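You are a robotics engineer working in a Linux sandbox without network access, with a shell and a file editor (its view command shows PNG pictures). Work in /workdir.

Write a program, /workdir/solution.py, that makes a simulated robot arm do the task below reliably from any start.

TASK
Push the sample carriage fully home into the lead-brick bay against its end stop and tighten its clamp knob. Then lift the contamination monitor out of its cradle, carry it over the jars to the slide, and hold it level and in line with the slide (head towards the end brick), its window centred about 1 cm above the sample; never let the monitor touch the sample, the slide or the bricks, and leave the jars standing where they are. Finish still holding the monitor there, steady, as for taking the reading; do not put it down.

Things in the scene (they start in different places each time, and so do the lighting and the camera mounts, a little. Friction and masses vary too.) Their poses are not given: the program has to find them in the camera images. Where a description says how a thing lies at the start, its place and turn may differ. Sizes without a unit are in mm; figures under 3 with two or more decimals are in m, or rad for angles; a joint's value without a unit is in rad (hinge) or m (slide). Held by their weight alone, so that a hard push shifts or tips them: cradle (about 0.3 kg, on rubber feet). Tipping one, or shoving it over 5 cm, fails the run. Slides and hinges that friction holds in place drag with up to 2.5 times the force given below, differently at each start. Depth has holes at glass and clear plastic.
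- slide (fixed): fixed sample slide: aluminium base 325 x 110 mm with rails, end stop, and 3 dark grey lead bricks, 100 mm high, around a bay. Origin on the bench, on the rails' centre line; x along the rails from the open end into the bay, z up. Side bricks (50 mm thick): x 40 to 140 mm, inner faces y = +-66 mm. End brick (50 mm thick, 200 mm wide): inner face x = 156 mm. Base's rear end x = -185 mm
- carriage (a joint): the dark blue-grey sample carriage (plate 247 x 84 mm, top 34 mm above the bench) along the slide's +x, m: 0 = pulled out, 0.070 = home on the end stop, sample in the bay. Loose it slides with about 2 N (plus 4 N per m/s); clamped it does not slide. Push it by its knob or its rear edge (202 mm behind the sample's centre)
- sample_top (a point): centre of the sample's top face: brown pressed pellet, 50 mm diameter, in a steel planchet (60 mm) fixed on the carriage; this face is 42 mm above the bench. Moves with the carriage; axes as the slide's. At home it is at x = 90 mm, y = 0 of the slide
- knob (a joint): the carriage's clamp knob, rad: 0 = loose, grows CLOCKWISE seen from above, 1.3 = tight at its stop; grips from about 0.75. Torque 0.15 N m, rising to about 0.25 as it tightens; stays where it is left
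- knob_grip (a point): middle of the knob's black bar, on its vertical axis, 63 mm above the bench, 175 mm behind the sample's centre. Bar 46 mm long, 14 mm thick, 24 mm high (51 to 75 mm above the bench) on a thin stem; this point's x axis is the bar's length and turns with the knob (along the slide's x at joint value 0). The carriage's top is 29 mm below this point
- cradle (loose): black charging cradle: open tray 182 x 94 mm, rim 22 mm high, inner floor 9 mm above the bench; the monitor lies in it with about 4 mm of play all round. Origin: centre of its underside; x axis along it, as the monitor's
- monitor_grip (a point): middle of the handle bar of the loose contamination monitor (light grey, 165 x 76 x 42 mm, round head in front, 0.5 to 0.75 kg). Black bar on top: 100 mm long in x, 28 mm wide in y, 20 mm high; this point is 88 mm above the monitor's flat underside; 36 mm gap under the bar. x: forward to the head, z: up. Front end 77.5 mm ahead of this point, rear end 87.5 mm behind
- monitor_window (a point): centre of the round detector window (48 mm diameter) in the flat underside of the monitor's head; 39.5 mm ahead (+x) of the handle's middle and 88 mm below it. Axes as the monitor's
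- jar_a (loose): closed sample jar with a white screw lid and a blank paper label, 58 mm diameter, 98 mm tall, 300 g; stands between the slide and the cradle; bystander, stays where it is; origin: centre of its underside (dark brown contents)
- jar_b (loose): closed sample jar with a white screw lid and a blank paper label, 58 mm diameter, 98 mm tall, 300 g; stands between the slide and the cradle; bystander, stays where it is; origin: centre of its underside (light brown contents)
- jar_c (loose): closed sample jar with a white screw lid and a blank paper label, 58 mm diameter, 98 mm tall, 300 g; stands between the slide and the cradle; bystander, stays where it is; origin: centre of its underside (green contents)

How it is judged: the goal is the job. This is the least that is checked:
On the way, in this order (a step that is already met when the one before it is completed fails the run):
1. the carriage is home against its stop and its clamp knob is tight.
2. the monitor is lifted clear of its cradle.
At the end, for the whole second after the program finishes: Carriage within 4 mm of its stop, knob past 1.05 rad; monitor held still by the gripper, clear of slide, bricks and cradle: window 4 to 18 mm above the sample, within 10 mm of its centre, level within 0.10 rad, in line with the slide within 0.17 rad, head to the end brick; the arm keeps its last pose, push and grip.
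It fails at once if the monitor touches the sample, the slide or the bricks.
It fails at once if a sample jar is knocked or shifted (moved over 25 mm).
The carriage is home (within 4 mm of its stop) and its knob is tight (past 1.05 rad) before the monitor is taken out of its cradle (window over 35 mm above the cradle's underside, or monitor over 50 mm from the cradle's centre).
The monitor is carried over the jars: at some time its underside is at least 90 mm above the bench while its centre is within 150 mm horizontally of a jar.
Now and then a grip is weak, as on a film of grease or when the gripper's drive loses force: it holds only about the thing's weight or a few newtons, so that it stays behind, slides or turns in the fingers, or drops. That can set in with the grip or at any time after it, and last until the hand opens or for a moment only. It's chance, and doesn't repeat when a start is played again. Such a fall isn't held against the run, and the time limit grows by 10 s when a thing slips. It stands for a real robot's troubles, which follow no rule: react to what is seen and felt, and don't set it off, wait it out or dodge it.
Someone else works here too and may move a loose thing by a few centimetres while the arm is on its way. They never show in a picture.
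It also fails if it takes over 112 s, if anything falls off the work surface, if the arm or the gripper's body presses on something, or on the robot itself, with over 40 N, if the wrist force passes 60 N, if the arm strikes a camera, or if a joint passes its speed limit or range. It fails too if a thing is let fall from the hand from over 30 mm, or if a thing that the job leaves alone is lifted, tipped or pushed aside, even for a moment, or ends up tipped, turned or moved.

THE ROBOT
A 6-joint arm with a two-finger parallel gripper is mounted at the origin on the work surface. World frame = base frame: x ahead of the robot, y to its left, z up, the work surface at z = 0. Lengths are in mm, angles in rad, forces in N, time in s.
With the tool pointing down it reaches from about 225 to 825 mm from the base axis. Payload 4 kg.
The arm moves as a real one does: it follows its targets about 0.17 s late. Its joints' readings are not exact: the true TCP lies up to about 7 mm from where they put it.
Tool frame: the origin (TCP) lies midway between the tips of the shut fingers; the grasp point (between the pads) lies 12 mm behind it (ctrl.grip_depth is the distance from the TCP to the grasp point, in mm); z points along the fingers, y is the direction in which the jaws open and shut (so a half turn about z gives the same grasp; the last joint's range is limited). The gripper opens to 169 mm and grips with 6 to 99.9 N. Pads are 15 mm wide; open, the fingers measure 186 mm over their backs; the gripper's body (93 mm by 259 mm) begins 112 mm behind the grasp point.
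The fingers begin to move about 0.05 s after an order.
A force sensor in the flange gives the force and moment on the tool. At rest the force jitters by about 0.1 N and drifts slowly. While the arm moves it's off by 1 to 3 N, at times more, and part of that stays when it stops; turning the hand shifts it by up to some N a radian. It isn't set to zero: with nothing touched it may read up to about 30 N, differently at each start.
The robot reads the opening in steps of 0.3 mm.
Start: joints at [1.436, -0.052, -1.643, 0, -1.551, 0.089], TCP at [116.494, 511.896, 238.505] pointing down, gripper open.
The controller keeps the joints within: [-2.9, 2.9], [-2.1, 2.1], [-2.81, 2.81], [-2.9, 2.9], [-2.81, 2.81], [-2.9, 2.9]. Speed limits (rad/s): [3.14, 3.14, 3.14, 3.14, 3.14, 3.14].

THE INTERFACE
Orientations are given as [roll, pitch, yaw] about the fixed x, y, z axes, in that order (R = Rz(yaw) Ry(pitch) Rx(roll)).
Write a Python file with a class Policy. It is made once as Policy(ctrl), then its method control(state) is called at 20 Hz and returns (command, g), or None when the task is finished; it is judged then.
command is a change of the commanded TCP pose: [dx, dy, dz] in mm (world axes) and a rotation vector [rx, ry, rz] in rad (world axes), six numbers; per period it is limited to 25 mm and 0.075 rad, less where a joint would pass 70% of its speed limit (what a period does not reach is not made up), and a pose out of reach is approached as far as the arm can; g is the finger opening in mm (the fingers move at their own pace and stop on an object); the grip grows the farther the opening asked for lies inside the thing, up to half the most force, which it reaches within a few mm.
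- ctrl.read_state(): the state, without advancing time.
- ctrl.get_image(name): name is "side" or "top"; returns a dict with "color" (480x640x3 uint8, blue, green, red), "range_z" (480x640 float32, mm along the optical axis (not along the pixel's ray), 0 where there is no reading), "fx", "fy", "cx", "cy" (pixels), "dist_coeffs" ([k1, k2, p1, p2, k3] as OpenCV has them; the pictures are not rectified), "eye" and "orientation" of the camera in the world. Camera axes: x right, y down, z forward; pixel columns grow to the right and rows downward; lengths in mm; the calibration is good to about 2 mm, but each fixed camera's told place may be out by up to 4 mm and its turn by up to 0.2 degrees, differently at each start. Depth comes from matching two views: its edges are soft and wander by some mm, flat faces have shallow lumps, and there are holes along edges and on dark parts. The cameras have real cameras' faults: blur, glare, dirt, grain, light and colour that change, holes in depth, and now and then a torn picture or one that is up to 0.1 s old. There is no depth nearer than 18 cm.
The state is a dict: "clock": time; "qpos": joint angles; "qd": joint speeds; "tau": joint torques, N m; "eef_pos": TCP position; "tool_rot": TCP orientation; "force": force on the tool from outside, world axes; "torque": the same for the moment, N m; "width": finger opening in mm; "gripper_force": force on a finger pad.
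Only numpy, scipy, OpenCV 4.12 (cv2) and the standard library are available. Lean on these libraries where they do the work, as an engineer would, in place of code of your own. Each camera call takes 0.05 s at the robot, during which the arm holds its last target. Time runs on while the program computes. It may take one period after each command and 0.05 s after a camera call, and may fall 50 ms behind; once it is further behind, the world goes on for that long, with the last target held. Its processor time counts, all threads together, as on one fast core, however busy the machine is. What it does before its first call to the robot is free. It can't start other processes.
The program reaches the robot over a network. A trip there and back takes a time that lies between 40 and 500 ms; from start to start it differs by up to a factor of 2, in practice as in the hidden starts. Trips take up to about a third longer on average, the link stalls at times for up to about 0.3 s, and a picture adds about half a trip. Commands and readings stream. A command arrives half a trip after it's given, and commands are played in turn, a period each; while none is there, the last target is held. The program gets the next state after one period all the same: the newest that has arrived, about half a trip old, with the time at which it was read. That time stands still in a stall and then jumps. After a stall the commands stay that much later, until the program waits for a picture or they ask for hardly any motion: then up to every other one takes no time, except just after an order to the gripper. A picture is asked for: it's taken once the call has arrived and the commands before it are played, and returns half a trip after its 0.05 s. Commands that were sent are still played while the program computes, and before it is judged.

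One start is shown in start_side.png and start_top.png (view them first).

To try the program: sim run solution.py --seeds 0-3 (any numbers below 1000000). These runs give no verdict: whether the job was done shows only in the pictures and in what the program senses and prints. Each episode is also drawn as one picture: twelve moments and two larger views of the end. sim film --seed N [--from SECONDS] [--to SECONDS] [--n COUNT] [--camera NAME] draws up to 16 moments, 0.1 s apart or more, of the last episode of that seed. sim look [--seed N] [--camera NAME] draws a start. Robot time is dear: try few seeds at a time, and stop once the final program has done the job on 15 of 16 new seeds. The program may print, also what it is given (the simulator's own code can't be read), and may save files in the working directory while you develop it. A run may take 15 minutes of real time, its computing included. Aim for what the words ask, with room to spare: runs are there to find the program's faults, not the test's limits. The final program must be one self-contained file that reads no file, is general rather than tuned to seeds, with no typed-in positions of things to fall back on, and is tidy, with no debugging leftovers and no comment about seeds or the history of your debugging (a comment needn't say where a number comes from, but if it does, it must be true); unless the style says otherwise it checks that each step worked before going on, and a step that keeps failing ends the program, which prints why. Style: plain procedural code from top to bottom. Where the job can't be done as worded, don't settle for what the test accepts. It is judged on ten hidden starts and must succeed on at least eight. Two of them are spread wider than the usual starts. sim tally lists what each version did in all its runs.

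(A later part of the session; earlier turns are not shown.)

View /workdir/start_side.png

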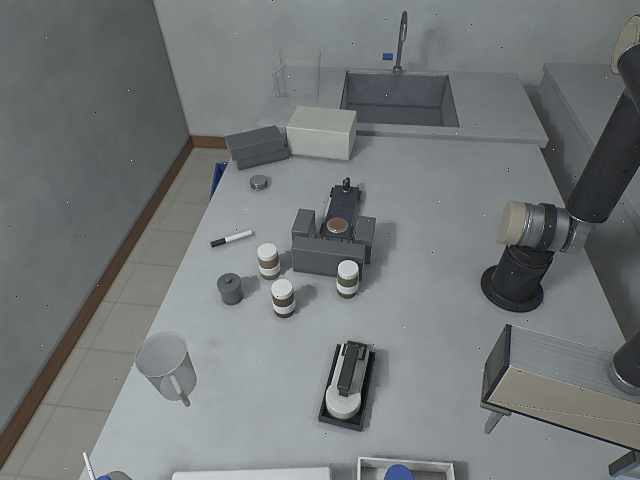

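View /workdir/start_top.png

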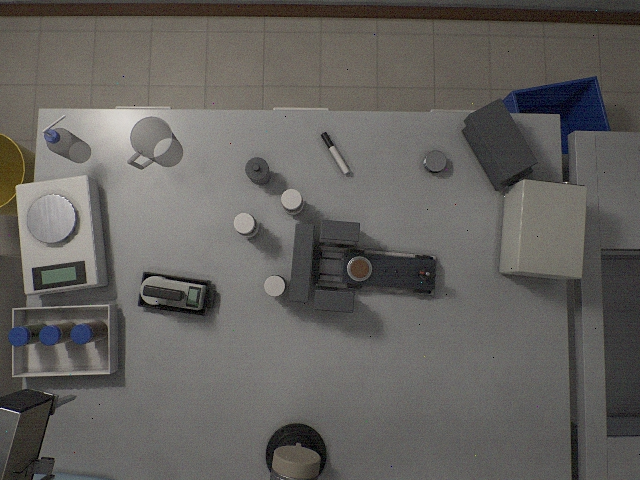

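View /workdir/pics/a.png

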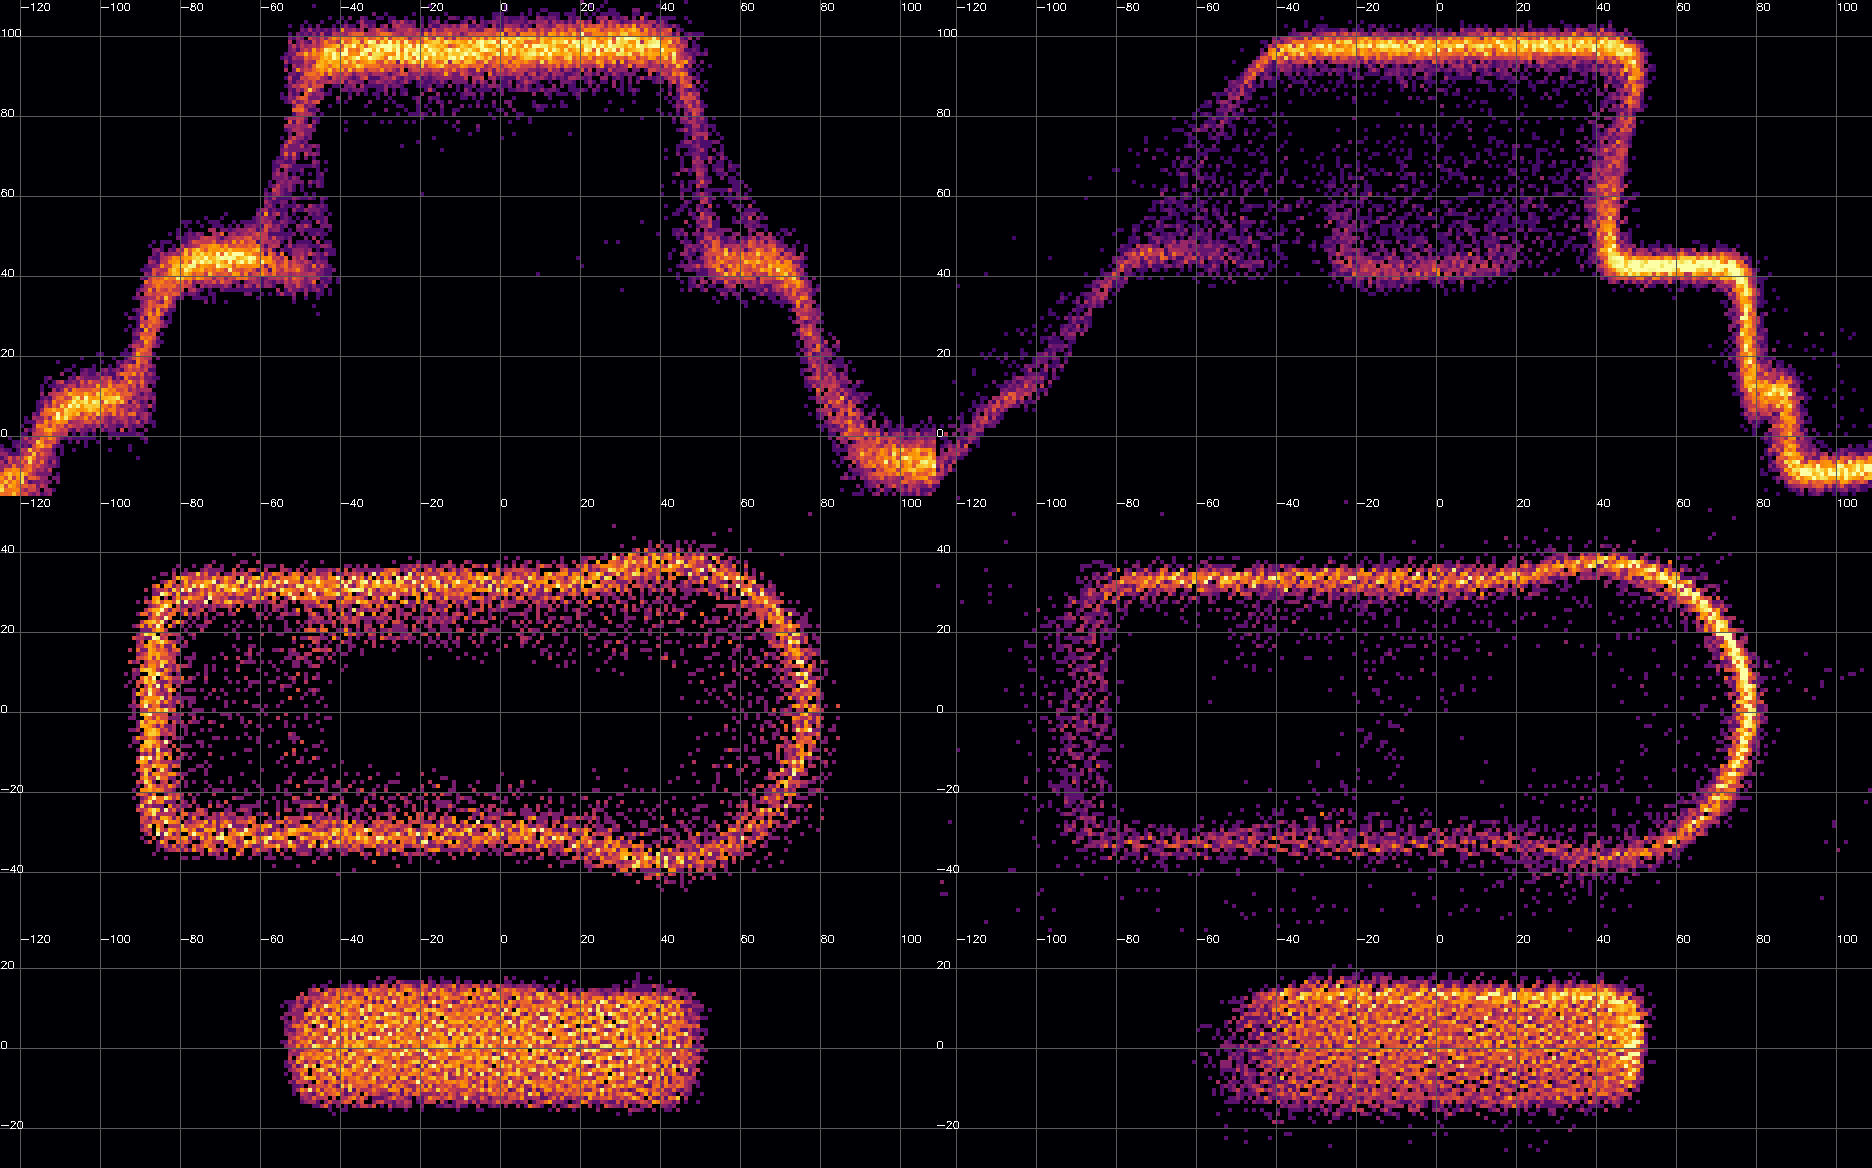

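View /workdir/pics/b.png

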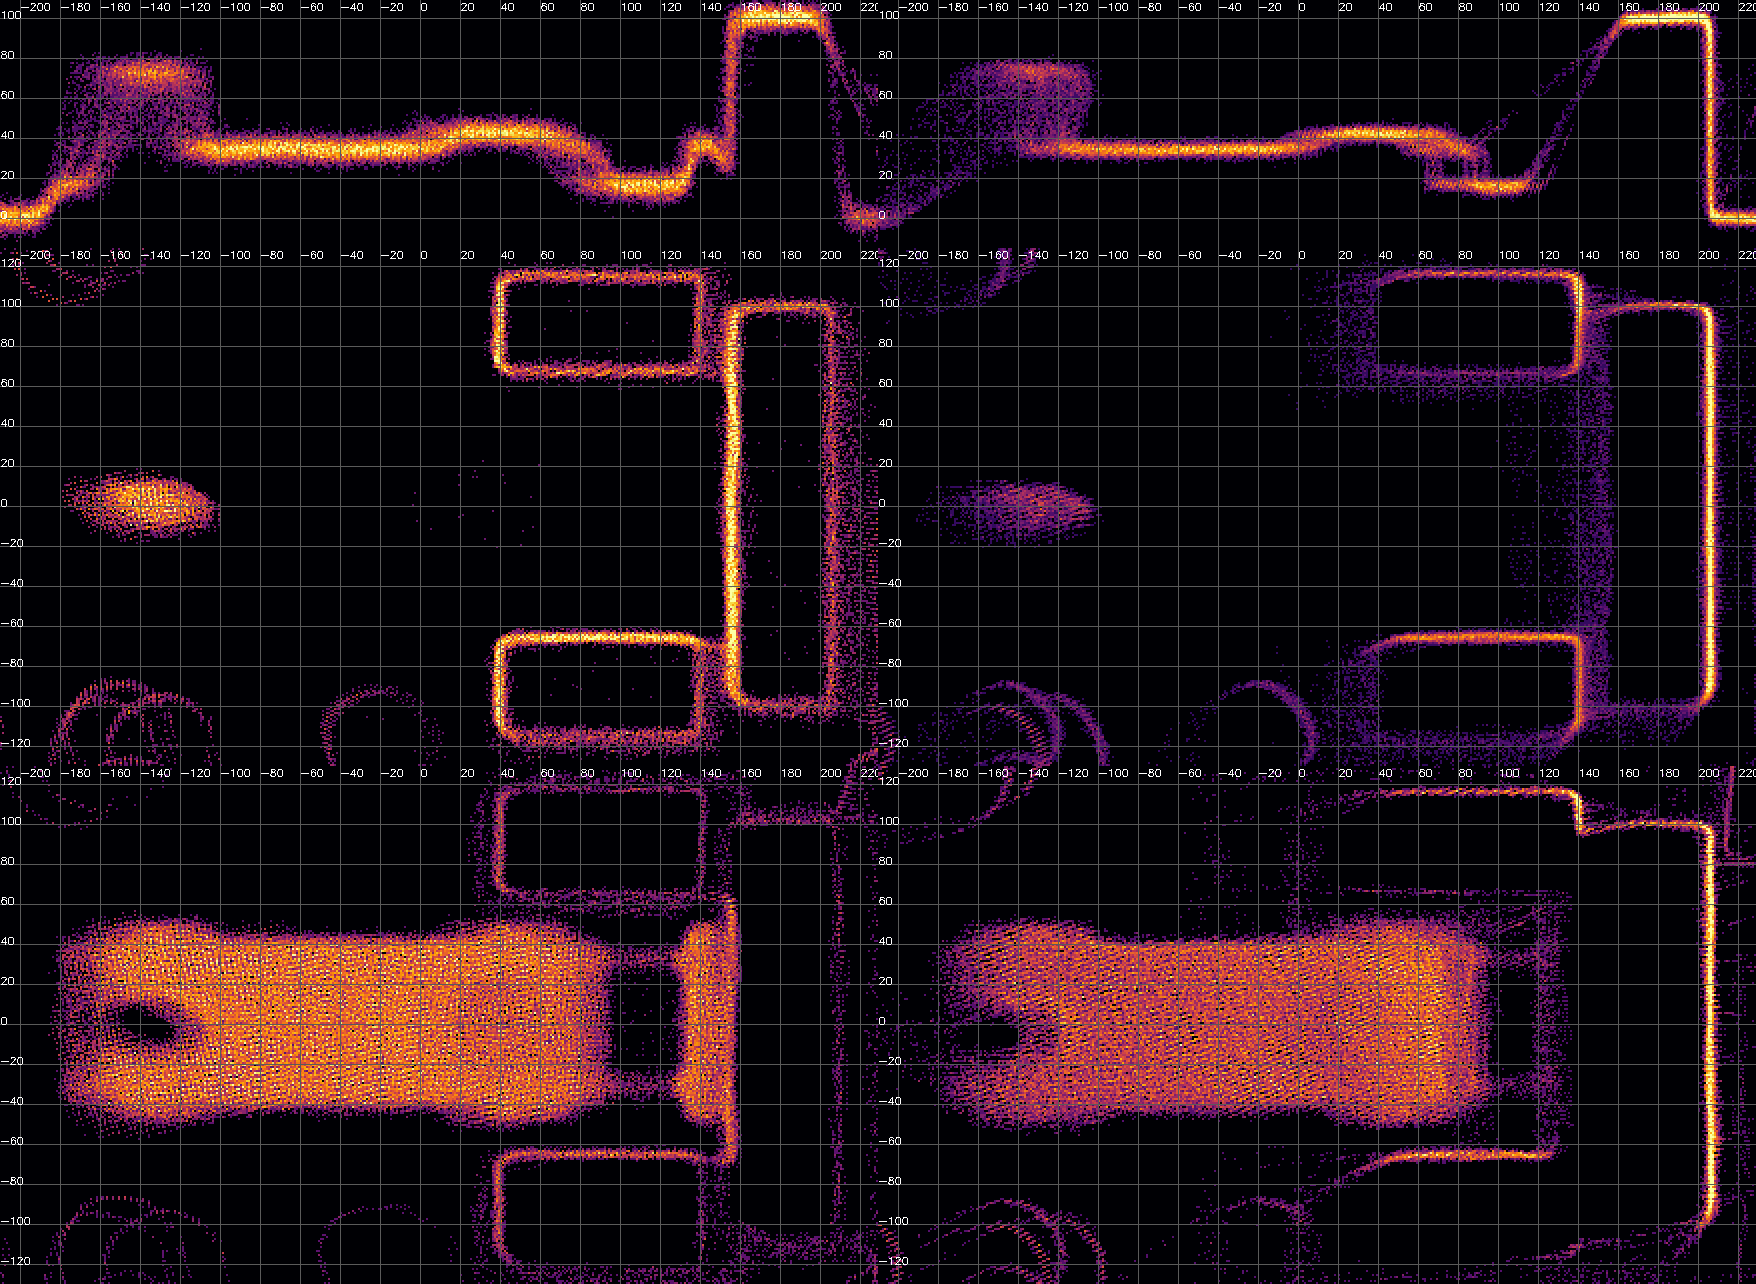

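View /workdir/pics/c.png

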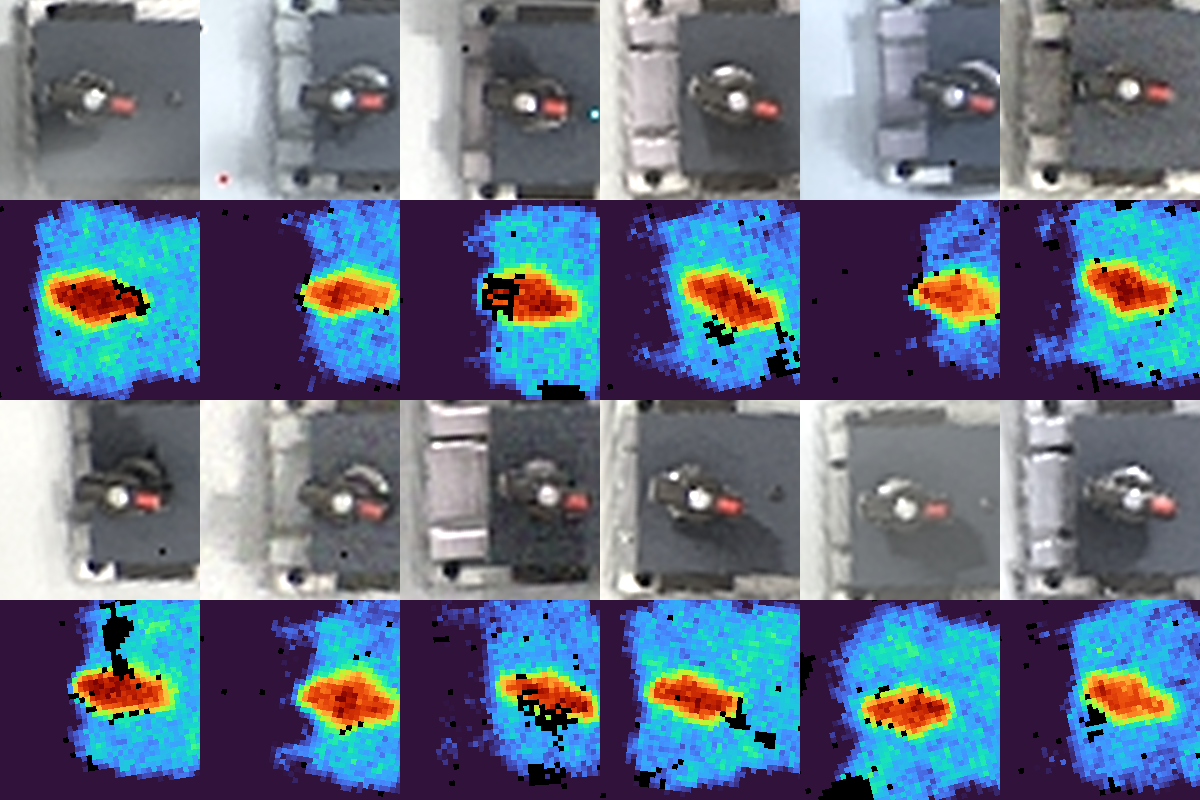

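```bash
cd /workdir; cat > exp_tail.py <<'E'

import pickle,time
class Policy:
    def __init__(s,ctrl):
        s.c=ctrl; s.gen=None; s.log=[]; s.tag=''
    def control(s,st):
        s.st=st
        if s.gen is None:
            s.p=np.array([*st['eef_pos'],st['tool_rot'][2]]); s.g=60; s.gen=s.run()
        r=next(s.gen,None); s.log.append((s.tag,s.p.copy(),s.g,st))
        if r is None: pickle.dump(s.log,open('data/e_%d.pkl'%time.time_ns(),'wb'))
        return r
    def step(s,p):
        d=p-s.p; s.p=p.copy(); return np.array([*d[:3],0,0,d[3]]),s.g
    def wait(s,t):
        for _ in range(int(t*20)): yield s.step(s.p)
    def move(s,p,T,w=1.0,lin=False):
        p0=s.p.copy(); n=int(T*20)
        for i in range(1,n+1): yield s.step(p0+(np.array(p)-p0)*(i/n if lin else (1-np.cos(np.pi*i/n))/2))
        yield from s.wait(w)
    def rep(s,m=''):
        st=s.st; print(m,round(st['clock'],2),'err',(st['eef_pos']-s.p[:3]).round(2),'F',((st['force']-s.f0)@s.R).round(1),'T',((st['torque']-s.t0)@s.R).round(2),'w',round(st['width'],1),'gf',round(st['gripper_force'],1),np.round(st['tool_rot'],3))
    def run(s):
        P=points(s.c.get_image('top')); sl=fit(P,BRICKS,search(P,SLIDE,240,0)[1],[0,1,2,5],45)[0]
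        L=local(sl,P); K=L[(L[:,2]>55)&(abs(L[:,1])<30)&(L[:,0]<-60)&(L[:,0]>-190)]; k=K.mean(0); print(sl,k)
        R=s.R=Rotation.from_euler('xyz',sl[3:]).as_matrix(); s.f0=s.t0=0
        def W(x,y,z,a=0): return np.array([*(R@[x,y,z]+[sl[0],sl[1],0]),sl[5]-a])
        yield from s.move(W(k[0],0,238,.15),3.5,0); s.g=40
        yield from s.move(W(k[0],0,52,.15),2,1.5); s.f0=s.st['force']; s.t0=s.st['torque']; s.rep('down')
        for g in (24,20,18,16,15,14,13,12,11,10):
            s.g=g; yield from s.wait(1); s.rep(f'g{g}')
            if s.st['gripper_force']>25 or np.linalg.norm(s.st['force']-s.f0)>20: break
        for i in range(6):
            f=(s.st['force']-s.f0)@R
            yield from s.move(s.p+[*(R@[0,np.clip(f[1]/15,-1.5,1.5),0]),0],.2,1); s.rep('centre')
        s.g=8; yield from s.wait(1); s.rep('g8')
        x=k[0]
        yield from s.move(s.p+[*(R@[-85-x-8,0,0]),0],3,1); s.rep('pushed')
        for i in range(20):
            yield from s.move(s.p+[*(R@[1,0,0]),0],.1,.8); s.rep('push')
            if ((s.st['force']-s.f0)@R)[0]<-15: break
        for i in range(15):
            f=(s.st['force']-s.f0)@R
            yield from s.move(s.p+[*(R@[0,np.clip(f[1]/25,-1,1),0]),-.1],.3,.9); s.rep('turn %.2f'%(sl[5]-s.p[3]))
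            if abs((s.st['torque']-s.t0)[2])>1.2 or np.linalg.norm(s.st['force']-s.f0)>35: break
        s.g=40; yield from s.wait(1.5); s.rep('open')
        yield from s.move(s.p+[0,0,120,0],1.5)
E
cat per.py exp_tail.py > exp.py; sim run exp.py --seeds 0-1
```

```text
seed 0: ran (60.36 s, 0.37 s of it while the program computed)
  peaks (forces smoothed over 0.04 s; joint_speed as a share of its limit): {'wrist_N': 29.99, 'joint_speed': 0.21}
  printed:
    [ 4.96732882e+02  1.81778531e+02 -1.86648473e-01  0.00000000e+00
      0.00000000e+00  1.33100262e+00] [-154.96016183    2.6933367    69.12216059]
    down 7.67 err [1.19 0.06 1.33] F [0. 0. 0.] T [0. 0. 0.] w 39.9 gf 0.0 [ 3.142 -0.     1.181]
    g24 8.68 err [1.19 0.06 1.34] F [-0.1  0.  -0.3] T [0.   0.01 0.02] w 24.0 gf 0.0 [ 3.142 -0.     1.181]
    g20 9.68 err [0.78 0.12 1.33] F [-0.1 -0.2  0.1] T [ 0.06 -0.01  0.02] w 19.9 gf 0.1 [-3.141  0.     1.182]
    g18 10.68 err [0.22 0.15 1.28] F [ 0.1 -0.8  1. ] T [0.   0.03 0.02] w 18.2 gf 5.7 [-3.139e+00  1.000e-03  1.182e+00]
    g16 11.68 err [0.14 0.18 1.28] F [ 0.1 -0.5  1.3] T [ 0.05 -0.01  0.02] w 16.8 gf 31.7 [-3.139e+00  1.000e-03  1.182e+00]
    centre 12.87 err [0.12 0.19 1.28] F [-0.3 -0.4  1. ] T [ 0.04 -0.01  0.02] w 16.8 gf 31.7 [-3.139e+00  1.000e-03  1.182e+00]
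    centre 14.07 err [0.09 0.19 1.28] F [-0.2 -0.5  0.8] T [ 0.03 -0.    0.03] w 16.8 gf 31.7 [-3.139e+00  1.000e-03  1.182e+00]
    centre 15.27 err [0.15 0.21 1.21] F [-1.6  3.3  4.3] T [1.03 0.31 0.03] w 16.8 gf 32.5 [-3.139e+00  1.000e-03  1.182e+00]
    centre 16.4 err [0.4  0.16 1.2 ] F [-2.1  4.9  4.9] T [1.36 0.41 0.02] w 16.8 gf 32.7 [-3.140e+00  1.000e-03  1.182e+00]
    centre 17.68 err [0.71 0.08 1.18] F [-2.   4.4  5.8] T [1.32 0.4  0.03] w 16.8 gf 32.9 [-3.140e+00  1.000e-03  1.182e+00]
    centre 18.88 err [0.99 0.01 1.14] F [-2.1  4.4  7.3] T [1.29 0.38 0.03] w 16.8 gf 33.2 [-3.140e+00  1.000e-03  1.182e+00]
    g8 19.88 err [1.16 0.19 2.22] F [-2.7  7.5 15.6] T [ 1.77  0.64 -0.03] w 13.9 gf 55.2 [-3.141e+00  1.000e-03  1.176e+00]
    pushed 23.88 err [ 0.38 -2.52  2.23] F [-4.2  6.2 16.2] T [1.43 0.92 0.02] w 13.9 gf 55.0 [-3.141e+00  2.000e-03  1.175e+00]
    push 24.77 err [ 0.37 -2.54  2.23] F [-4.2  6.4 16.8] T [1.42 0.91 0.02] w 13.9 gf 55.0 [-3.141e+00  2.000e-03  1.175e+00]
    push 25.68 err [ 0.37 -2.53  2.23] F [-4.1  6.2 16.3] T [1.43 0.91 0.02] w 13.9 gf 55.0 [-3.141e+00  2.000e-03  1.175e+00]
    push 26.58 err [ 0.37 -2.54  2.24] F [-4.7  6.5 16.1] T [1.41 0.94 0.04] w 13.9 gf 55.0 [-3.141e+00  2.000e-03  1.175e+00]
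    push 27.48 err [ 0.37 -2.53  2.23] F [-4.1  6.1 16.1] T [1.42 0.92 0.02] w 13.9 gf 55.0 [-3.141e+00  2.000e-03  1.175e+00]
    push 28.38 err [ 0.36 -2.54  2.24] F [-4.4  6.  16.3] T [1.4  0.92 0.01] w 13.9 gf 55.0 [-3.141e+00  2.000e-03  1.175e+00]
    push 29.27 err [ 0.36 -2.55  2.24] F [-4.7  5.8 16.4] T [1.44 0.92 0.02] w 13.9 gf 55.0 [-3.141e+00  2.000e-03  1.175e+00]
    push 30.15 err [ 0.36 -2.54  2.24] F [-4.4  6.1 16.6] T [1.42 0.91 0.02] w 13.9 gf 55.0 [-3.141e+00  2.000e-03  1.175e+00]
    push 31.08 err [ 0.36 -2.53  2.24] F [-4.3  6.1 16.9] T [1.45 0.9  0.02] w 13.9 gf 55.0 [-3.141e+00  2.000e-03  1.175e+00]
    push 31.98 err [ 0.35 -2.55  2.24] F [-4.5  6.1 16.9] T [1.43 0.9  0.02] w 13.9 gf 55.0 [-3.141e+00  2.000e-03  1.175e+00]
    push 32.88 err [ 0.35 -2.53  2.24] F [-4.7  5.9 16.8] T [1.46 0.91 0.03] w 13.9 gf 55.0 [-3.141e+00  2.000e-03  1.175e+00]
    push 33.77 err [ 0.25 -3.06  2.21] F [-6.4  7.2 18.7] T [1.84 1.49 0.02] w 13.9 gf 55.2 [-3.141e+00  3.000e-03  1.175e+00]
    push 34.67 err [ 0.05 -4.02  2.19] F [-7.8  9.1 20.5] T [2.39 1.79 0.03] w 13.9 gf 55.3 [-3.141  0.005  1.175]
    push 35.58 err [-0.17 -4.97  2.19] F [-8.6 10.5 20.7] T [2.62 1.92 0.01] w 13.9 gf 55.3 [3.141 0.007 1.175]
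    push 36.48 err [-0.4  -5.92  2.18] F [-10.1  10.4  21.3] T [2.72 2.22 0.01] w 13.9 gf 55.3 [3.141 0.009 1.175]
    push 37.38 err [-0.63 -6.84  2.17] F [-11.7  10.5  21.9] T [2.75 2.69 0.02] w 13.9 gf 55.1 [3.141 0.011 1.174]
    push 38.27 err [-0.87 -7.77  2.17] F [-13.5  10.5  22.4] T [2.78 3.16 0.01] w 13.9 gf 54.6 [3.141 0.013 1.174]
    push 39.17 err [-1.1  -8.7   2.16] F [-15.1  10.7  22.9] T [2.79 3.62 0.02] w 13.9 gf 54.6 [3.141 0.015 1.174]
    turn 0.25 40.38 err [-0.63 -8.81  2.18] F [-15.8   9.6  21.8] T [2.62 3.73 0.16] w 13.9 gf 54.7 [3.14  0.015 1.081]
    turn 0.35 41.58 err [-0.21 -8.93  2.2 ] F [-16.1   7.6  20.9] T [2.4  3.76 0.16] w 13.9 gf 54.3 [3.138 0.015 0.981]
    turn 0.45 42.78 err [ 0.14 -9.05  2.21] F [-16.5   5.7  21. ] T [2.21 3.83 0.17] w 13.9 gf 54.5 [3.136 0.014 0.881]
    turn 0.55 43.88 err [ 0.4  -9.14  2.22] F [-17.2   4.5  20.1] T [2.05 3.83 0.18] w 13.9 gf 54.6 [3.134 0.014 0.781]
    turn 0.65 45.17 err [ 0.62 -9.24  2.25] F [-18.2   2.7  18.5] T [1.82 3.87 0.18] w 13.9 gf 54.4 [3.133 0.013 0.68 ]
    turn 0.75 46.37 err [ 0.77 -9.31  2.31] F [-18.1   1.6  18. ] T [1.78 3.89 0.22] w 13.9 gf 54.5 [3.131 0.012 0.581]
    turn 0.85 47.58 err [ 0.88 -9.37  2.4 ] F [-19.3   1.2  18.7] T [1.77 3.96 0.28] w 13.9 gf 54.6 [3.13  0.011 0.481]
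    turn 0.95 48.78 err [ 0.97 -9.43  2.49] F [-20.    0.2  18.4] T [1.81 4.03 0.35] w 13.9 gf 54.7 [3.129 0.01  0.382]
    turn 1.05 49.98 err [ 1.02 -9.49  2.56] F [-21.7  -0.5  18.7] T [1.84 4.12 0.41] w 13.9 gf 55.0 [3.128 0.008 0.282]
    turn 1.15 51.17 err [ 1.04 -9.54  2.64] F [-22.5  -0.2  19.2] T [1.94 4.19 0.48] w 13.9 gf 55.3 [3.127 0.007 0.183]
    turn 1.25 52.38 err [ 1.06 -9.6   2.72] F [-24.   -0.5  19.8] T [2.06 4.31 0.55] w 13.9 gf 55.7 [3.126 0.005 0.083]
    turn 1.35 53.58 err [ 1.15 -9.66  2.79] F [-23.7  -1.5  20.4] T [1.83 4.24 1.04] w 14.2 gf 59.2 [ 3.125e+00  3.000e-03 -1.300e-02]
    turn 1.45 54.78 err [ 1.28 -9.71  2.84] F [-23.3  -4.   18.3] T [1.2  4.07 1.75] w 14.7 gf 68.6 [ 3.124e+00  1.000e-03 -1.070e-01]
    open 56.27 err [3.72 1.28 2.45] F [-5.5 -7.5 15.1] T [ 0.26 -0.16 -0.04] w 39.9 gf 7.8 [-3.139 -0.006 -0.124]
seed 1: ran (60.47 s, 0.37 s of it while the program computed)
  peaks (forces smoothed over 0.04 s; joint_speed as a share of its limit): {'wrist_N': 39.03, 'joint_speed': 0.43}
  printed:
    [ 583.57051088 -228.33211368   -1.02480113    0.            0.
        1.78689153] [-127.87444645    0.81842174   69.89160226]
    down 7.79 err [1.2  0.08 1.34] F [0. 0. 0.] T [0. 0. 0.] w 39.9 gf 0.0 [3.142 0.    1.637]
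    g24 8.79 err [2.08 0.71 1.31] F [ 1.1 -0.3 -0.3] T [-0.03 -0.08  0.02] w 24.0 gf 0.2 [3.14  0.    1.638]
    g20 9.78 err [2.94 1.9  1.35] F [-0.7 -2.6 -0.3] T [-0.6   0.23  0.01] w 19.9 gf 1.2 [3.14 0.   1.64]
    g18 10.78 err [3.83 1.93 1.35] F [-0.5 -5.3 -0.6] T [-1.32  0.29  0.02] w 17.9 gf 2.6 [3.138 0.    1.64 ]
    g16 11.78 err [4.76 1.98 1.34] F [-1.4 -8.  -0.7] T [-1.9   0.42  0.02] w 16.2 gf 3.8 [3.135e+00 1.000e-03 1.640e+00]
    g15 12.79 err [5.23 2.02 1.34] F [-1.8 -8.4 -0.4] T [-2.14  0.54  0.05] w 15.0 gf 4.3 [3.134e+00 1.000e-03 1.640e+00]
    g14 13.79 err [5.31 2.02 1.34] F [-2.  -8.9 -0.9] T [-2.17  0.6   0.24] w 14.7 gf 25.9 [3.134e+00 1.000e-03 1.640e+00]
    centre 14.99 err [4.75 1.93 1.29] F [-2.4 -7.9  1.2] T [-1.97  0.75  0.25] w 14.7 gf 25.7 [3.134e+00 1.000e-03 1.641e+00]
    centre 16.19 err [4.34 1.82 1.26] F [-1.3 -4.8  3.2] T [-1.24  0.35  0.22] w 14.4 gf 24.7 [3.135e+00 1.000e-03 1.640e+00]
    centre 17.39 err [4.03 1.76 1.26] F [-1.5 -4.5  3.1] T [-1.2   0.42  0.22] w 14.4 gf 24.7 [3.135 0.    1.64 ]
    centre 18.59 err [3.74 1.7  1.26] F [-1.2 -4.1  3.2] T [-1.21  0.4   0.22] w 14.4 gf 24.7 [3.136 0.    1.64 ]
    centre 19.79 err [3.47 1.64 1.26] F [-1.2 -4.4  2.8] T [-1.24  0.36  0.22] w 14.4 gf 24.7 [ 3.136 -0.     1.639]
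    centre 20.99 err [3.18 1.57 1.26] F [-1.2 -4.7  3. ] T [-1.26  0.29  0.21] w 14.4 gf 24.7 [ 3.137e+00 -1.000e-03  1.639e+00]
    g8 21.99 err [3.3  1.58 1.27] F [-1.8 -5.6  3. ] T [-1.57  0.46  0.22] w 14.2 gf 48.2 [ 3.137e+00 -1.000e-03  1.639e+00]
    pushed 25.99 err [ 3.77 -0.93  1.2 ] F [-4.6 -5.6  2.9] T [-1.38  1.19  0.22] w 14.2 gf 48.1 [3.138e+00 2.000e-03 1.638e+00]
    push 26.89 err [ 3.77 -0.93  1.2 ] F [-4.9 -5.2  2.9] T [-1.39  1.19  0.22] w 14.2 gf 48.1 [3.138e+00 2.000e-03 1.638e+00]
    push 27.79 err [ 3.77 -0.93  1.2 ] F [-4.8 -5.5  2.9] T [-1.38  1.2   0.21] w 14.2 gf 48.1 [3.138e+00 2.000e-03 1.638e+00]
    push 28.69 err [ 3.76 -0.93  1.2 ] F [-5.3 -5.1  2.8] T [-1.39  1.19  0.22] w 14.2 gf 48.1 [3.138e+00 2.000e-03 1.638e+00]
    push 29.59 err [ 3.76 -0.93  1.2 ] F [-5.1 -5.2  2.9] T [-1.38  1.2   0.21] w 14.2 gf 48.1 [3.138e+00 2.000e-03 1.638e+00]
    push 30.49 err [ 3.76 -0.93  1.2 ] F [-4.4 -5.4  1.9] T [-1.38  1.2   0.23] w 14.2 gf 48.1 [3.138e+00 2.000e-03 1.638e+00]
    push 31.39 err [ 3.75 -0.92  1.19] F [-4.4 -5.   2.5] T [-1.36  1.19  0.22] w 14.2 gf 48.1 [3.139e+00 2.000e-03 1.638e+00]
    push 32.27 err [ 3.74 -0.89  1.2 ] F [-4.6 -5.3  2.8] T [-1.39  1.17  0.22] w 14.2 gf 48.1 [3.139e+00 2.000e-03 1.638e+00]
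    push 33.19 err [ 3.73 -0.89  1.2 ] F [-4.7 -5.3  2.6] T [-1.42  1.19  0.22] w 14.2 gf 48.1 [3.139e+00 2.000e-03 1.638e+00]
    push 34.08 err [ 3.74 -0.95  1.19] F [-4.7 -5.   2.3] T [-1.38  1.2   0.22] w 14.2 gf 48.1 [3.139e+00 2.000e-03 1.638e+00]
    push 34.99 err [ 3.73 -0.92  1.19] F [-5.1 -5.4  2.4] T [-1.43  1.2   0.22] w 14.2 gf 48.1 [3.139e+00 2.000e-03 1.638e+00]
    push 35.88 err [ 3.73 -0.93  1.19] F [-4.7 -5.4  2.7] T [-1.42  1.2   0.21] w 14.2 gf 48.1 [3.139e+00 2.000e-03 1.638e+00]
    push 36.78 err [ 3.73 -0.93  1.19] F [-5.1 -5.5  2.3] T [-1.42  1.21  0.2 ] w 14.2 gf 48.1 [3.139e+00 2.000e-03 1.638e+00]
    push 37.68 err [ 3.72 -0.93  1.19] F [-4.8 -5.7  2.1] T [-1.39  1.2   0.21] w 14.2 gf 48.1 [3.139e+00 2.000e-03 1.638e+00]
    push 38.59 err [ 3.72 -0.93  1.19] F [-5.4 -5.9  2.2] T [-1.41  1.21  0.2 ] w 14.2 gf 48.1 [3.139e+00 2.000e-03 1.638e+00]
    push 39.49 err [ 3.88 -1.72  1.19] F [-5.9 -6.3  1.6] T [-1.56  1.41  0.21] w 14.2 gf 48.2 [3.138e+00 2.000e-03 1.638e+00]
    push 40.38 err [ 4.08 -2.69  1.21] F [-6.7 -7.4  1.6] T [-1.84  1.62  0.24] w 14.2 gf 48.3 [3.136e+00 3.000e-03 1.637e+00]
    push 41.29 err [ 4.29 -3.66  1.22] F [-7.6 -8.7  0.2] T [-2.08  1.87  0.25] w 14.2 gf 48.3 [3.135 0.004 1.636]
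    push 42.19 err [ 4.49 -4.61  1.23] F [-9.7 -9.  -0.6] T [-2.19  2.27  0.26] w 14.2 gf 48.3 [3.135 0.005 1.636]
    push 43.09 err [ 4.69 -5.59  1.25] F [-10.4  -9.7  -1.9] T [-2.45  2.49  0.25] w 14.2 gf 48.3 [3.135 0.008 1.636]
    push 43.97 err [ 4.88 -6.57  1.26] F [-11.5 -10.6  -2.9] T [-2.71  2.7   0.27] w 14.2 gf 48.3 [3.134 0.01  1.637]
    turn 0.25 45.19 err [ 5.7  -6.54  1.28] F [-13.5 -12.6  -3.7] T [-3.35  3.07  0.37] w 14.2 gf 48.7 [3.131 0.01  1.538]
    turn 0.35 46.37 err [ 6.48 -6.64  1.31] F [-15.2 -14.7  -5.3] T [-4.01  3.53  0.42] w 14.4 gf 49.0 [3.127 0.009 1.438]
    turn 0.45 47.58 err [ 7.18 -6.89  1.42] F [-18.5 -16.1 -10.6] T [-4.56  4.07  0.46] w 14.4 gf 49.3 [3.123 0.008 1.338]
    turn 0.55 48.79 err [ 7.84 -7.28  1.46] F [-19.4 -17.5 -11.5] T [-4.89  4.35  0.5 ] w 14.4 gf 49.5 [3.121 0.006 1.239]
    turn 0.65 49.97 err [ 8.41 -7.82  1.5 ] F [-20.9 -18.2 -12.2] T [-5.23  4.58  0.52] w 14.4 gf 49.7 [3.119 0.005 1.139]
    turn 0.75 51.18 err [ 8.91 -8.49  1.53] F [-21.3 -18.9 -13.9] T [-5.57  4.8   0.56] w 14.4 gf 49.8 [3.117 0.004 1.04 ]
    turn 0.85 52.39 err [ 9.33 -9.27  1.57] F [-23.5 -19.1 -15.1] T [-5.81  5.2   0.57] w 14.4 gf 50.0 [3.115e+00 2.000e-03 9.400e-01]
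    turn 0.95 53.58 err [  9.65 -10.11   1.68] F [-24.8 -18.5 -15.6] T [-5.93  5.6   0.65] w 14.4 gf 50.5 [ 3.113e+00 -1.000e-03  8.400e-01]
    turn 1.05 54.79 err [  9.93 -11.05   1.8 ] F [-26.6 -18.8 -17. ] T [-6.02  6.03  0.72] w 14.4 gf 51.1 [ 3.111e+00 -3.000e-03  7.410e-01]
    open 56.29 err [ 2.   -1.74  1.11] F [-5.6 -0.3  1.4] T [-1.33  1.18  0.05] w 40.2 gf 3.6 [3.139 0.    0.736]
seed 0 drawn, picture: /workdir/pics/film_14_0.png
seed 1 drawn, picture: /workdir/pics/film_14_1.png
2 run
```

View /workdir/pics/film_14_0.png

```bash
cd /workdir; sim film --seed 0 --from 8 --to 58 --n 4 --camera side; sim look --seed 0 --camera foo; cat > v.py <<'E'
import pickle,glob,numpy as np
np.set_printoptions(precision=2,suppress=True,linewidth=200)
for f in sorted(glob.glob('data/e_*')):
    L=pickle.load(open(f,'rb'))
    for t,p,g,s in L[:6]+L[60:125:5]+L[-85:-20:2]: print(round(s['clock'],2),g,s['eef_pos']-p[:3],s['force'],s['torque'],round(s['width'],1),round(s['gripper_force'],1))
    print()
E
python3 v.py
```

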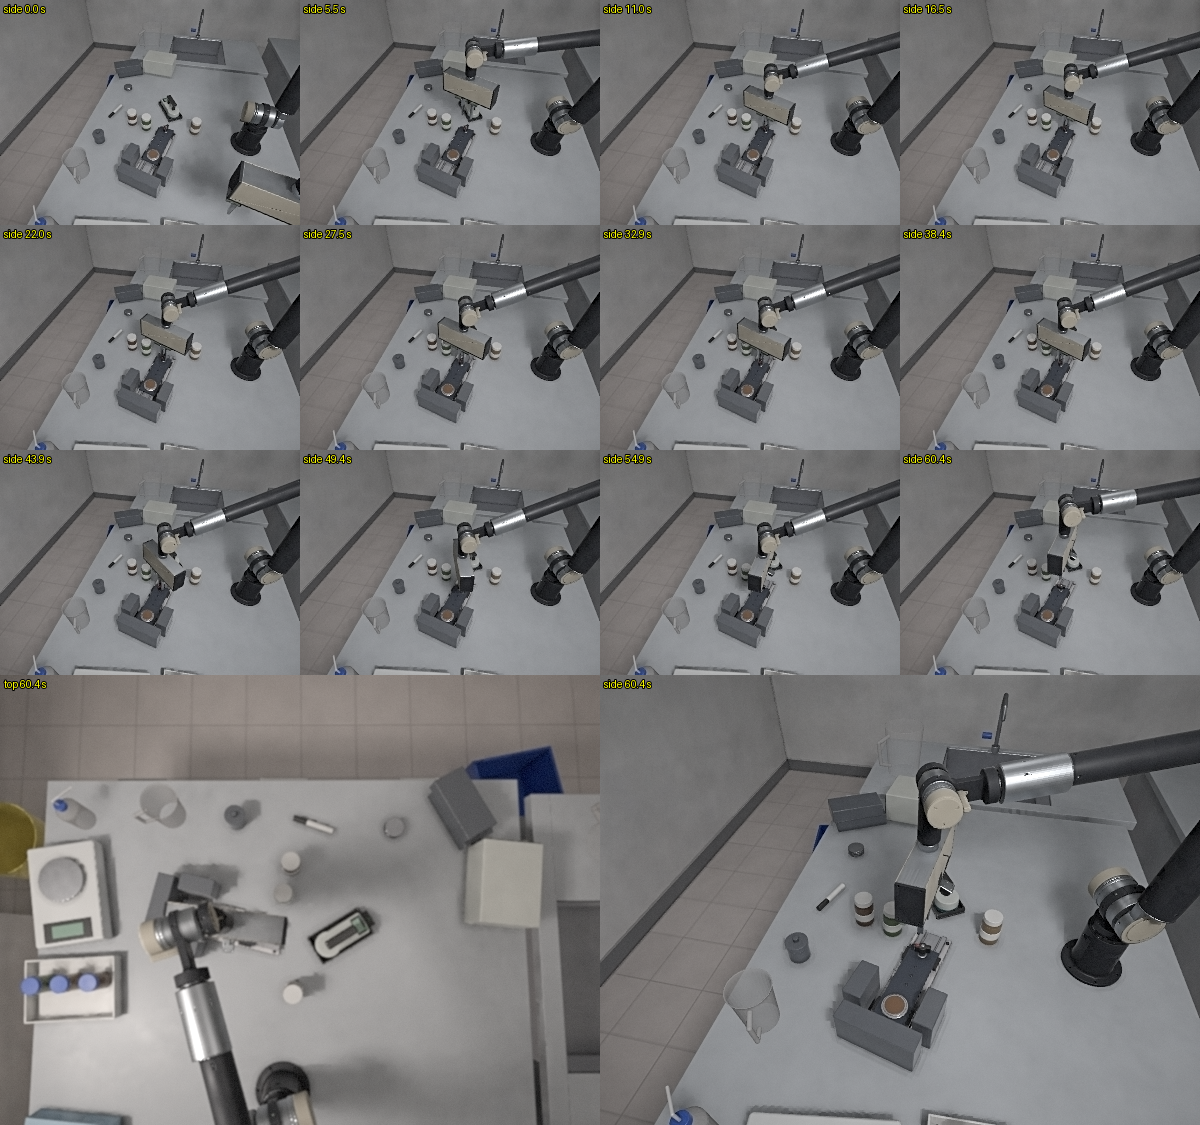

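```text
picture: /workdir/pics/part_0_0.png
0.0 60 [-0.17  0.24 -0.  ] [  4.66   8.56 -14.31] [ 0.23 -0.28 -0.09] 169.1 0.0
0.73 60 [-0.69  0.97  0.  ] [  4.56   8.59 -14.45] [ 0.23 -0.29 -0.1 ] 169.1 0.0
0.77 60 [-1.56  2.17 -0.  ] [  4.53   8.39 -14.38] [ 0.24 -0.28 -0.09] 169.1 0.0
0.82 60 [-2.77  3.86 -0.  ] [  4.55   8.46 -14.45] [ 0.22 -0.28 -0.1 ] 169.1 0.0
0.88 60 [-4.32  6.02 -0.01] [  4.79   8.78 -14.17] [ 0.22 -0.28 -0.1 ] 169.1 0.0
0.92 60 [-6.21  8.66 -0.01] [  4.87   8.78 -14.17] [ 0.23 -0.28 -0.08] 169.1 0.0
3.67 60 [-46.34  60.88  -0.02] [  5.01   8.43 -14.72] [ 0.18 -0.31 -0.1 ] 60.1 0.0
3.93 60 [-30.5   38.17   0.05] [  4.73   9.07 -15.7 ] [ 0.18 -0.33 -0.1 ] 60.1 0.0
4.18 40 [-13.65  17.19   1.06] [  6.04   7.11 -14.73] [ 0.16 -0.34 -0.1 ] 60.1 0.0
4.42 40 [-2.34  3.96 11.3 ] [  5.6    8.55 -14.55] [ 0.17 -0.35 -0.1 ] 60.1 0.0
4.67 40 [ 1.13  0.35 33.32] [  5.26   7.88 -15.02] [ 0.17 -0.29 -0.1 ] 41.6 0.0
4.92 40 [ 2.25  0.21 55.25] [  6.24   8.66 -13.55] [ 0.2 -0.3 -0.1] 39.9 0.0
5.17 40 [ 1.54 -0.01 67.36] [  5.22   6.59 -14.26] [ 0.18 -0.3  -0.11] 39.9 0.0
5.42 40 [ 1.39 -0.09 70.36] [  5.57   8.16 -14.41] [ 0.16 -0.31 -0.09] 39.9 0.0
5.68 40 [ 1.33  0.06 61.87] [  6.49   8.63 -13.12] [ 0.16 -0.31 -0.1 ] 39.9 0.0
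5.93 40 [ 1.28  0.08 45.4 ] [  7.16   8.94 -13.5 ] [ 0.18 -0.32 -0.09] 39.9 0.0
6.17 40 [ 1.21  0.07 23.27] [  5.5    8.02 -13.1 ] [ 0.17 -0.31 -0.1 ] 39.9 0.0
6.42 40 [1.16 0.06 6.72] [  4.95   8.41 -14.93] [ 0.18 -0.29 -0.1 ] 39.9 0.0
6.67 40 [1.27 0.08 1.79] [  5.77   8.65 -13.79] [ 0.19 -0.32 -0.1 ] 39.9 0.0
54.57 8 [ 1.28 -9.71  2.84] [  4.01 -14.64   4.  ] [-3.47  1.82  1.65] 14.7 68.6
54.68 8 [ 1.28 -9.71  2.84] [  4.24 -14.75   4.03] [-3.48  1.83  1.64] 14.7 68.6
54.78 40 [ 1.28 -9.71  2.84] [  4.15 -14.75   4.18] [-3.48  1.82  1.64] 14.7 68.6
54.88 40 [ 1.28 -9.71  2.84] [  3.78 -14.95   4.08] [-3.5   1.82  1.63] 14.7 68.5
54.98 40 [ 1.28 -9.71  2.84] [  3.7  -14.56   4.25] [-3.47  1.81  1.62] 14.7 68.5
55.07 40 [ 1.28 -9.71  2.84] [  3.83 -14.86   4.12] [-3.49  1.82  1.63] 14.7 68.4
55.18 40 [ 2.83 -5.64  2.58] [ 9.9  -3.35  1.06] [-0.73  0.36 -0.13] 25.1 6.8
55.28 40 [3.58 0.18 2.4 ] [11.33  1.7   0.3 ] [ 0.82 -0.01 -0.12] 37.9 6.6
55.38 40 [3.72 1.09 2.47] [11.39  2.81  0.95] [ 0.65 -0.02 -0.16] 39.6 7.2
55.48 40 [3.71 1.25 2.46] [11.71  2.61  1.22] [ 0.49 -0.06 -0.16] 39.9 7.6
55.58 40 [3.71 1.28 2.45] [11.73  2.23  1.15] [ 0.43 -0.1  -0.14] 39.9 7.7
55.67 40 [3.71 1.28 2.45] [11.8   1.7   1.31] [ 0.42 -0.1  -0.15] 39.9 7.8
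55.78 40 [3.71 1.29 2.45] [11.81  1.83  1.07] [ 0.4  -0.11 -0.15] 39.9 7.8
55.88 40 [3.71 1.29 2.45] [11.68  2.03  0.99] [ 0.41 -0.11 -0.14] 39.9 7.8
55.98 40 [3.71 1.29 2.45] [11.83  2.03  1.16] [ 0.4  -0.1  -0.14] 39.9 7.8
56.08 40 [3.71 1.29 2.45] [11.85  2.03  1.38] [ 0.4  -0.11 -0.15] 39.9 7.8
56.17 40 [3.72 1.29 2.45] [11.84  2.12  1.09] [ 0.39 -0.1  -0.16] 39.9 7.8
56.27 40 [3.72 1.28 2.12] [11.8   1.66  1.07] [ 0.41 -0.1  -0.16] 39.9 7.8
56.38 40 [ 3.72  1.29 -0.49] [11.59  1.59  1.31] [ 0.39 -0.11 -0.15] 39.9 7.8
56.47 40 [ 3.72  1.29 -5.59] [11.65  1.42  1.08] [ 0.39 -0.11 -0.15] 39.9 7.8
56.58 40 [  3.72   1.29 -12.96] [11.84  1.67  1.  ] [ 0.39 -0.12 -0.15] 39.9 7.8
56.67 40 [  3.73   1.29 -22.27] [11.73  1.83  0.69] [ 0.37 -0.08 -0.15] 39.9 7.7
56.78 40 [  3.75   1.34 -32.85] [11.34  1.24 -5.64] [ 0.49 -0.1  -0.15] 39.9 5.2
56.87 40 [  3.35   1.07 -44.26] [ 12.99  -1.62 -15.33] [-0.23 -0.47 -0.11] 39.9 0.1
56.98 40 [  0.62  -0.21 -51.48] [ 11.36  -1.46 -15.12] [-0.19 -0.35 -0.11] 39.9 0.0
57.07 40 [  0.6   -0.44 -56.95] [ 11.4   -0.51 -15.14] [-0.2  -0.36 -0.1 ] 39.9 0.0
57.17 40 [  1.9   -0.11 -57.74] [ 12.8   -0.76 -15.44] [-0.18 -0.42 -0.11] 39.9 0.0
57.27 40 [  1.83  -0.14 -57.13] [ 12.84  -2.5  -14.89] [-0.2  -0.36 -0.1 ] 39.9 0.0
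57.38 40 [  1.74  -0.06 -53.24] [ 12.01  -2.41 -15.58] [-0.2  -0.36 -0.12] 39.9 0.0
57.48 40 [  1.66   0.05 -49.18] [ 12.85  -0.94 -14.89] [-0.19 -0.37 -0.11] 39.9 0.0
57.57 40 [  1.57   0.16 -43.  ] [ 12.44  -2.61 -13.43] [-0.21 -0.36 -0.12] 39.9 0.0
57.67 40 [  1.48   0.24 -32.98] [ 10.7   -1.56 -14.96] [-0.2  -0.37 -0.13] 39.9 0.0
57.78 40 [  1.41   0.28 -22.01] [ 11.58  -1.39 -14.51] [-0.2  -0.35 -0.11] 39.9 0.0

0.0 60 [-0.25  0.44 -0.  ] [ 1.17 -8.44 -3.7 ] [-0.09  0.03 -0.08] 169.1 0.0
0.84 60 [-1.    1.74  0.  ] [ 1.4  -8.45 -3.42] [-0.08  0.03 -0.09] 169.1 0.0
0.89 60 [-2.24  3.91  0.  ] [ 1.33 -8.57 -4.03] [-0.1   0.02 -0.08] 169.1 0.0
0.93 60 [-3.98  6.95 -0.  ] [ 0.94 -8.02 -3.66] [-0.1   0.01 -0.1 ] 169.1 0.0
0.99 60 [-6.21 10.85 -0.  ] [ 1.09 -8.49 -4.25] [-0.09  0.03 -0.09] 169.1 0.0
1.04 60 [-8.93 15.59 -0.01] [ 1.01 -8.69 -3.8 ] [-0.09  0.02 -0.08] 169.1 0.0
3.79 60 [-81.32 139.08   1.41] [ 3.78 -6.87 -3.67] [-0.16 -0.02 -0.07] 60.1 0.0
4.04 60 [-56.5   95.91   1.44] [ 2.57 -6.04 -3.97] [-0.18 -0.02 -0.07] 60.1 0.0
4.28 40 [-30.98  50.2    1.61] [ 2.65 -6.62 -4.39] [-0.17 -0.03 -0.05] 60.1 0.0
4.53 40 [-11.15  14.71  11.27] [ 3.22 -6.92 -3.57] [-0.19 -0.03 -0.06] 60.1 0.0
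4.79 40 [-1.37  0.68 33.89] [ 2.53 -6.87 -3.11] [-0.16 -0.01 -0.07] 49.7 0.0
5.04 40 [ 1.39 -0.7  61.62] [ 2.15 -6.31 -2.17] [-0.12 -0.01 -0.06] 40.2 0.0
5.29 40 [ 1.2  -0.61 77.4 ] [ 1.82 -7.79 -3.18] [-0.12  0.01 -0.07] 39.9 0.0
5.53 40 [ 1.15 -0.3  83.86] [ 3.51 -6.76 -2.58] [-0.11  0.01 -0.08] 39.9 0.0
5.78 40 [ 1.23 -0.08 77.5 ] [ 3.01 -6.75 -4.19] [-0.12 -0.01 -0.06] 39.9 0.0
6.04 40 [ 1.22 -0.04 58.52] [ 3.03 -7.63 -2.91] [-0.11  0.   -0.08] 39.9 0.0
6.28 40 [ 1.17 -0.01 33.25] [ 2.5  -6.76 -4.16] [-0.13  0.02 -0.06] 39.9 0.0
6.54 40 [ 1.13  0.01 11.08] [ 2.56 -6.07 -3.9 ] [-0.12  0.   -0.06] 39.9 0.0
6.79 40 [ 1.15 -0.    2.38] [ 2.95 -6.94 -3.89] [-0.13 -0.   -0.07] 39.9 0.0
54.58 8 [  9.91 -11.04   1.8 ] [ 26.26 -29.61 -19.95] [-4.7  -7.19  0.64] 14.4 51.1
54.68 8 [  9.93 -11.05   1.8 ] [ 26.88 -29.31 -20.54] [-4.71 -7.19  0.65] 14.4 51.1
54.79 40 [  9.93 -11.05   1.8 ] [ 26.64 -29.19 -20.23] [-4.71 -7.18  0.65] 14.4 51.1
54.87 40 [  9.93 -11.05   1.8 ] [ 26.61 -29.75 -20.22] [-4.71 -7.19  0.64] 14.4 51.1
54.99 40 [  9.93 -11.05   1.8 ] [ 26.65 -29.2  -20.12] [-4.71 -7.19  0.65] 14.4 51.1
55.08 40 [  9.93 -11.05   1.8 ] [ 26.56 -28.92 -20.42] [-4.73 -7.19  0.65] 14.4 51.1
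55.18 40 [  9.93 -11.05   1.8 ] [ 26.65 -29.31 -20.29] [-4.75 -7.21  0.65] 14.4 51.1
55.28 40 [ 7.59 -7.98  1.49] [ 10.95 -18.14  -6.96] [-2.16 -3.   -0.01] 23.1 7.6
55.39 40 [ 2.89 -2.43  1.23] [ -0.49 -12.33  -0.51] [-1.09 -0.42 -0.12] 38.1 2.1
55.48 40 [ 2.21 -1.92  1.01] [  1.22 -11.39   0.19] [-0.62 -0.78 -0.09] 39.9 1.9
55.58 40 [ 2.08 -1.8   1.05] [  2.72 -11.96  -0.2 ] [-0.78 -1.1  -0.06] 39.9 2.6
55.69 40 [ 2.01 -1.75  1.11] [  4.33 -12.87  -1.64] [-0.95 -1.51 -0.04] 40.2 3.4
55.79 40 [ 2.   -1.75  1.11] [  4.58 -12.76  -2.01] [-0.98 -1.56 -0.05] 40.2 3.5
55.89 40 [ 2.   -1.74  1.12] [  4.44 -13.16  -1.79] [-0.99 -1.56 -0.04] 40.2 3.6
55.99 40 [ 2.   -1.74  1.11] [  4.56 -12.58  -1.66] [-0.99 -1.56 -0.04] 40.2 3.6
56.08 40 [ 2.   -1.74  1.12] [  4.44 -12.59  -2.25] [-1.   -1.56 -0.04] 40.2 3.6
56.19 40 [ 2.   -1.74  1.11] [  4.48 -12.53  -1.65] [-1.01 -1.56 -0.03] 40.2 3.6
56.29 40 [ 2.   -1.74  0.79] [  4.11 -12.65  -1.84] [-0.98 -1.56 -0.03] 40.2 3.6
56.38 40 [ 2.   -1.74 -1.82] [  4.3  -12.82  -2.01] [-0.99 -1.56 -0.03] 40.2 3.6
56.48 40 [ 2.   -1.74 -6.92] [  4.31 -12.61  -1.95] [-0.98 -1.55 -0.05] 40.2 3.6
56.59 40 [  2.    -1.74 -14.3 ] [  4.69 -12.59  -1.79] [-0.99 -1.57 -0.03] 40.2 3.6
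56.67 40 [  2.    -1.74 -23.62] [  4.63 -12.7   -1.73] [-0.98 -1.57 -0.03] 40.2 3.6
56.79 40 [  2.    -1.74 -34.46] [  4.26 -12.76  -2.62] [-0.99 -1.56 -0.04] 40.2 3.6
56.88 40 [  1.98  -1.73 -46.28] [  4.96 -12.9   -5.54] [-1.01 -1.67 -0.03] 40.2 3.9
56.98 40 [  1.8   -1.63 -58.46] [  9.47 -16.34 -16.55] [-1.67 -2.87  0.03] 40.2 6.9
57.09 40 [  1.48  -1.69 -68.52] [ 11.4  -20.65 -22.81] [-2.75 -3.29  0.04] 40.2 8.9
57.19 40 [  0.96  -2.08 -73.58] [ 10.79 -18.85 -22.38] [-2.64 -3.09  0.03] 40.2 8.4
57.29 40 [  0.3   -2.48 -74.81] [ 10.02 -18.88 -19.25] [-2.43 -2.71  0.  ] 40.2 7.3
57.39 40 [ -4.07   1.83 -71.8 ] [-5.41 -9.43 -3.  ] [ 0.04  0.34 -0.13] 40.2 0.0
57.48 40 [ -2.87   3.24 -66.71] [-3.56 -8.97 -3.21] [-0.1   0.09 -0.12] 39.9 0.0
57.59 40 [ -0.17   1.27 -55.96] [ -2.86 -10.05  -4.34] [-0.11  0.06 -0.12] 39.9 0.0
57.69 40 [  0.44   0.51 -44.95] [-2.22 -9.32 -4.62] [-0.11  0.07 -0.12] 39.9 0.0
57.77 40 [  0.75   0.16 -34.93] [-1.71 -8.67 -4.04] [-0.11  0.08 -0.12] 39.9 0.0

refused: cameras: side, top
```

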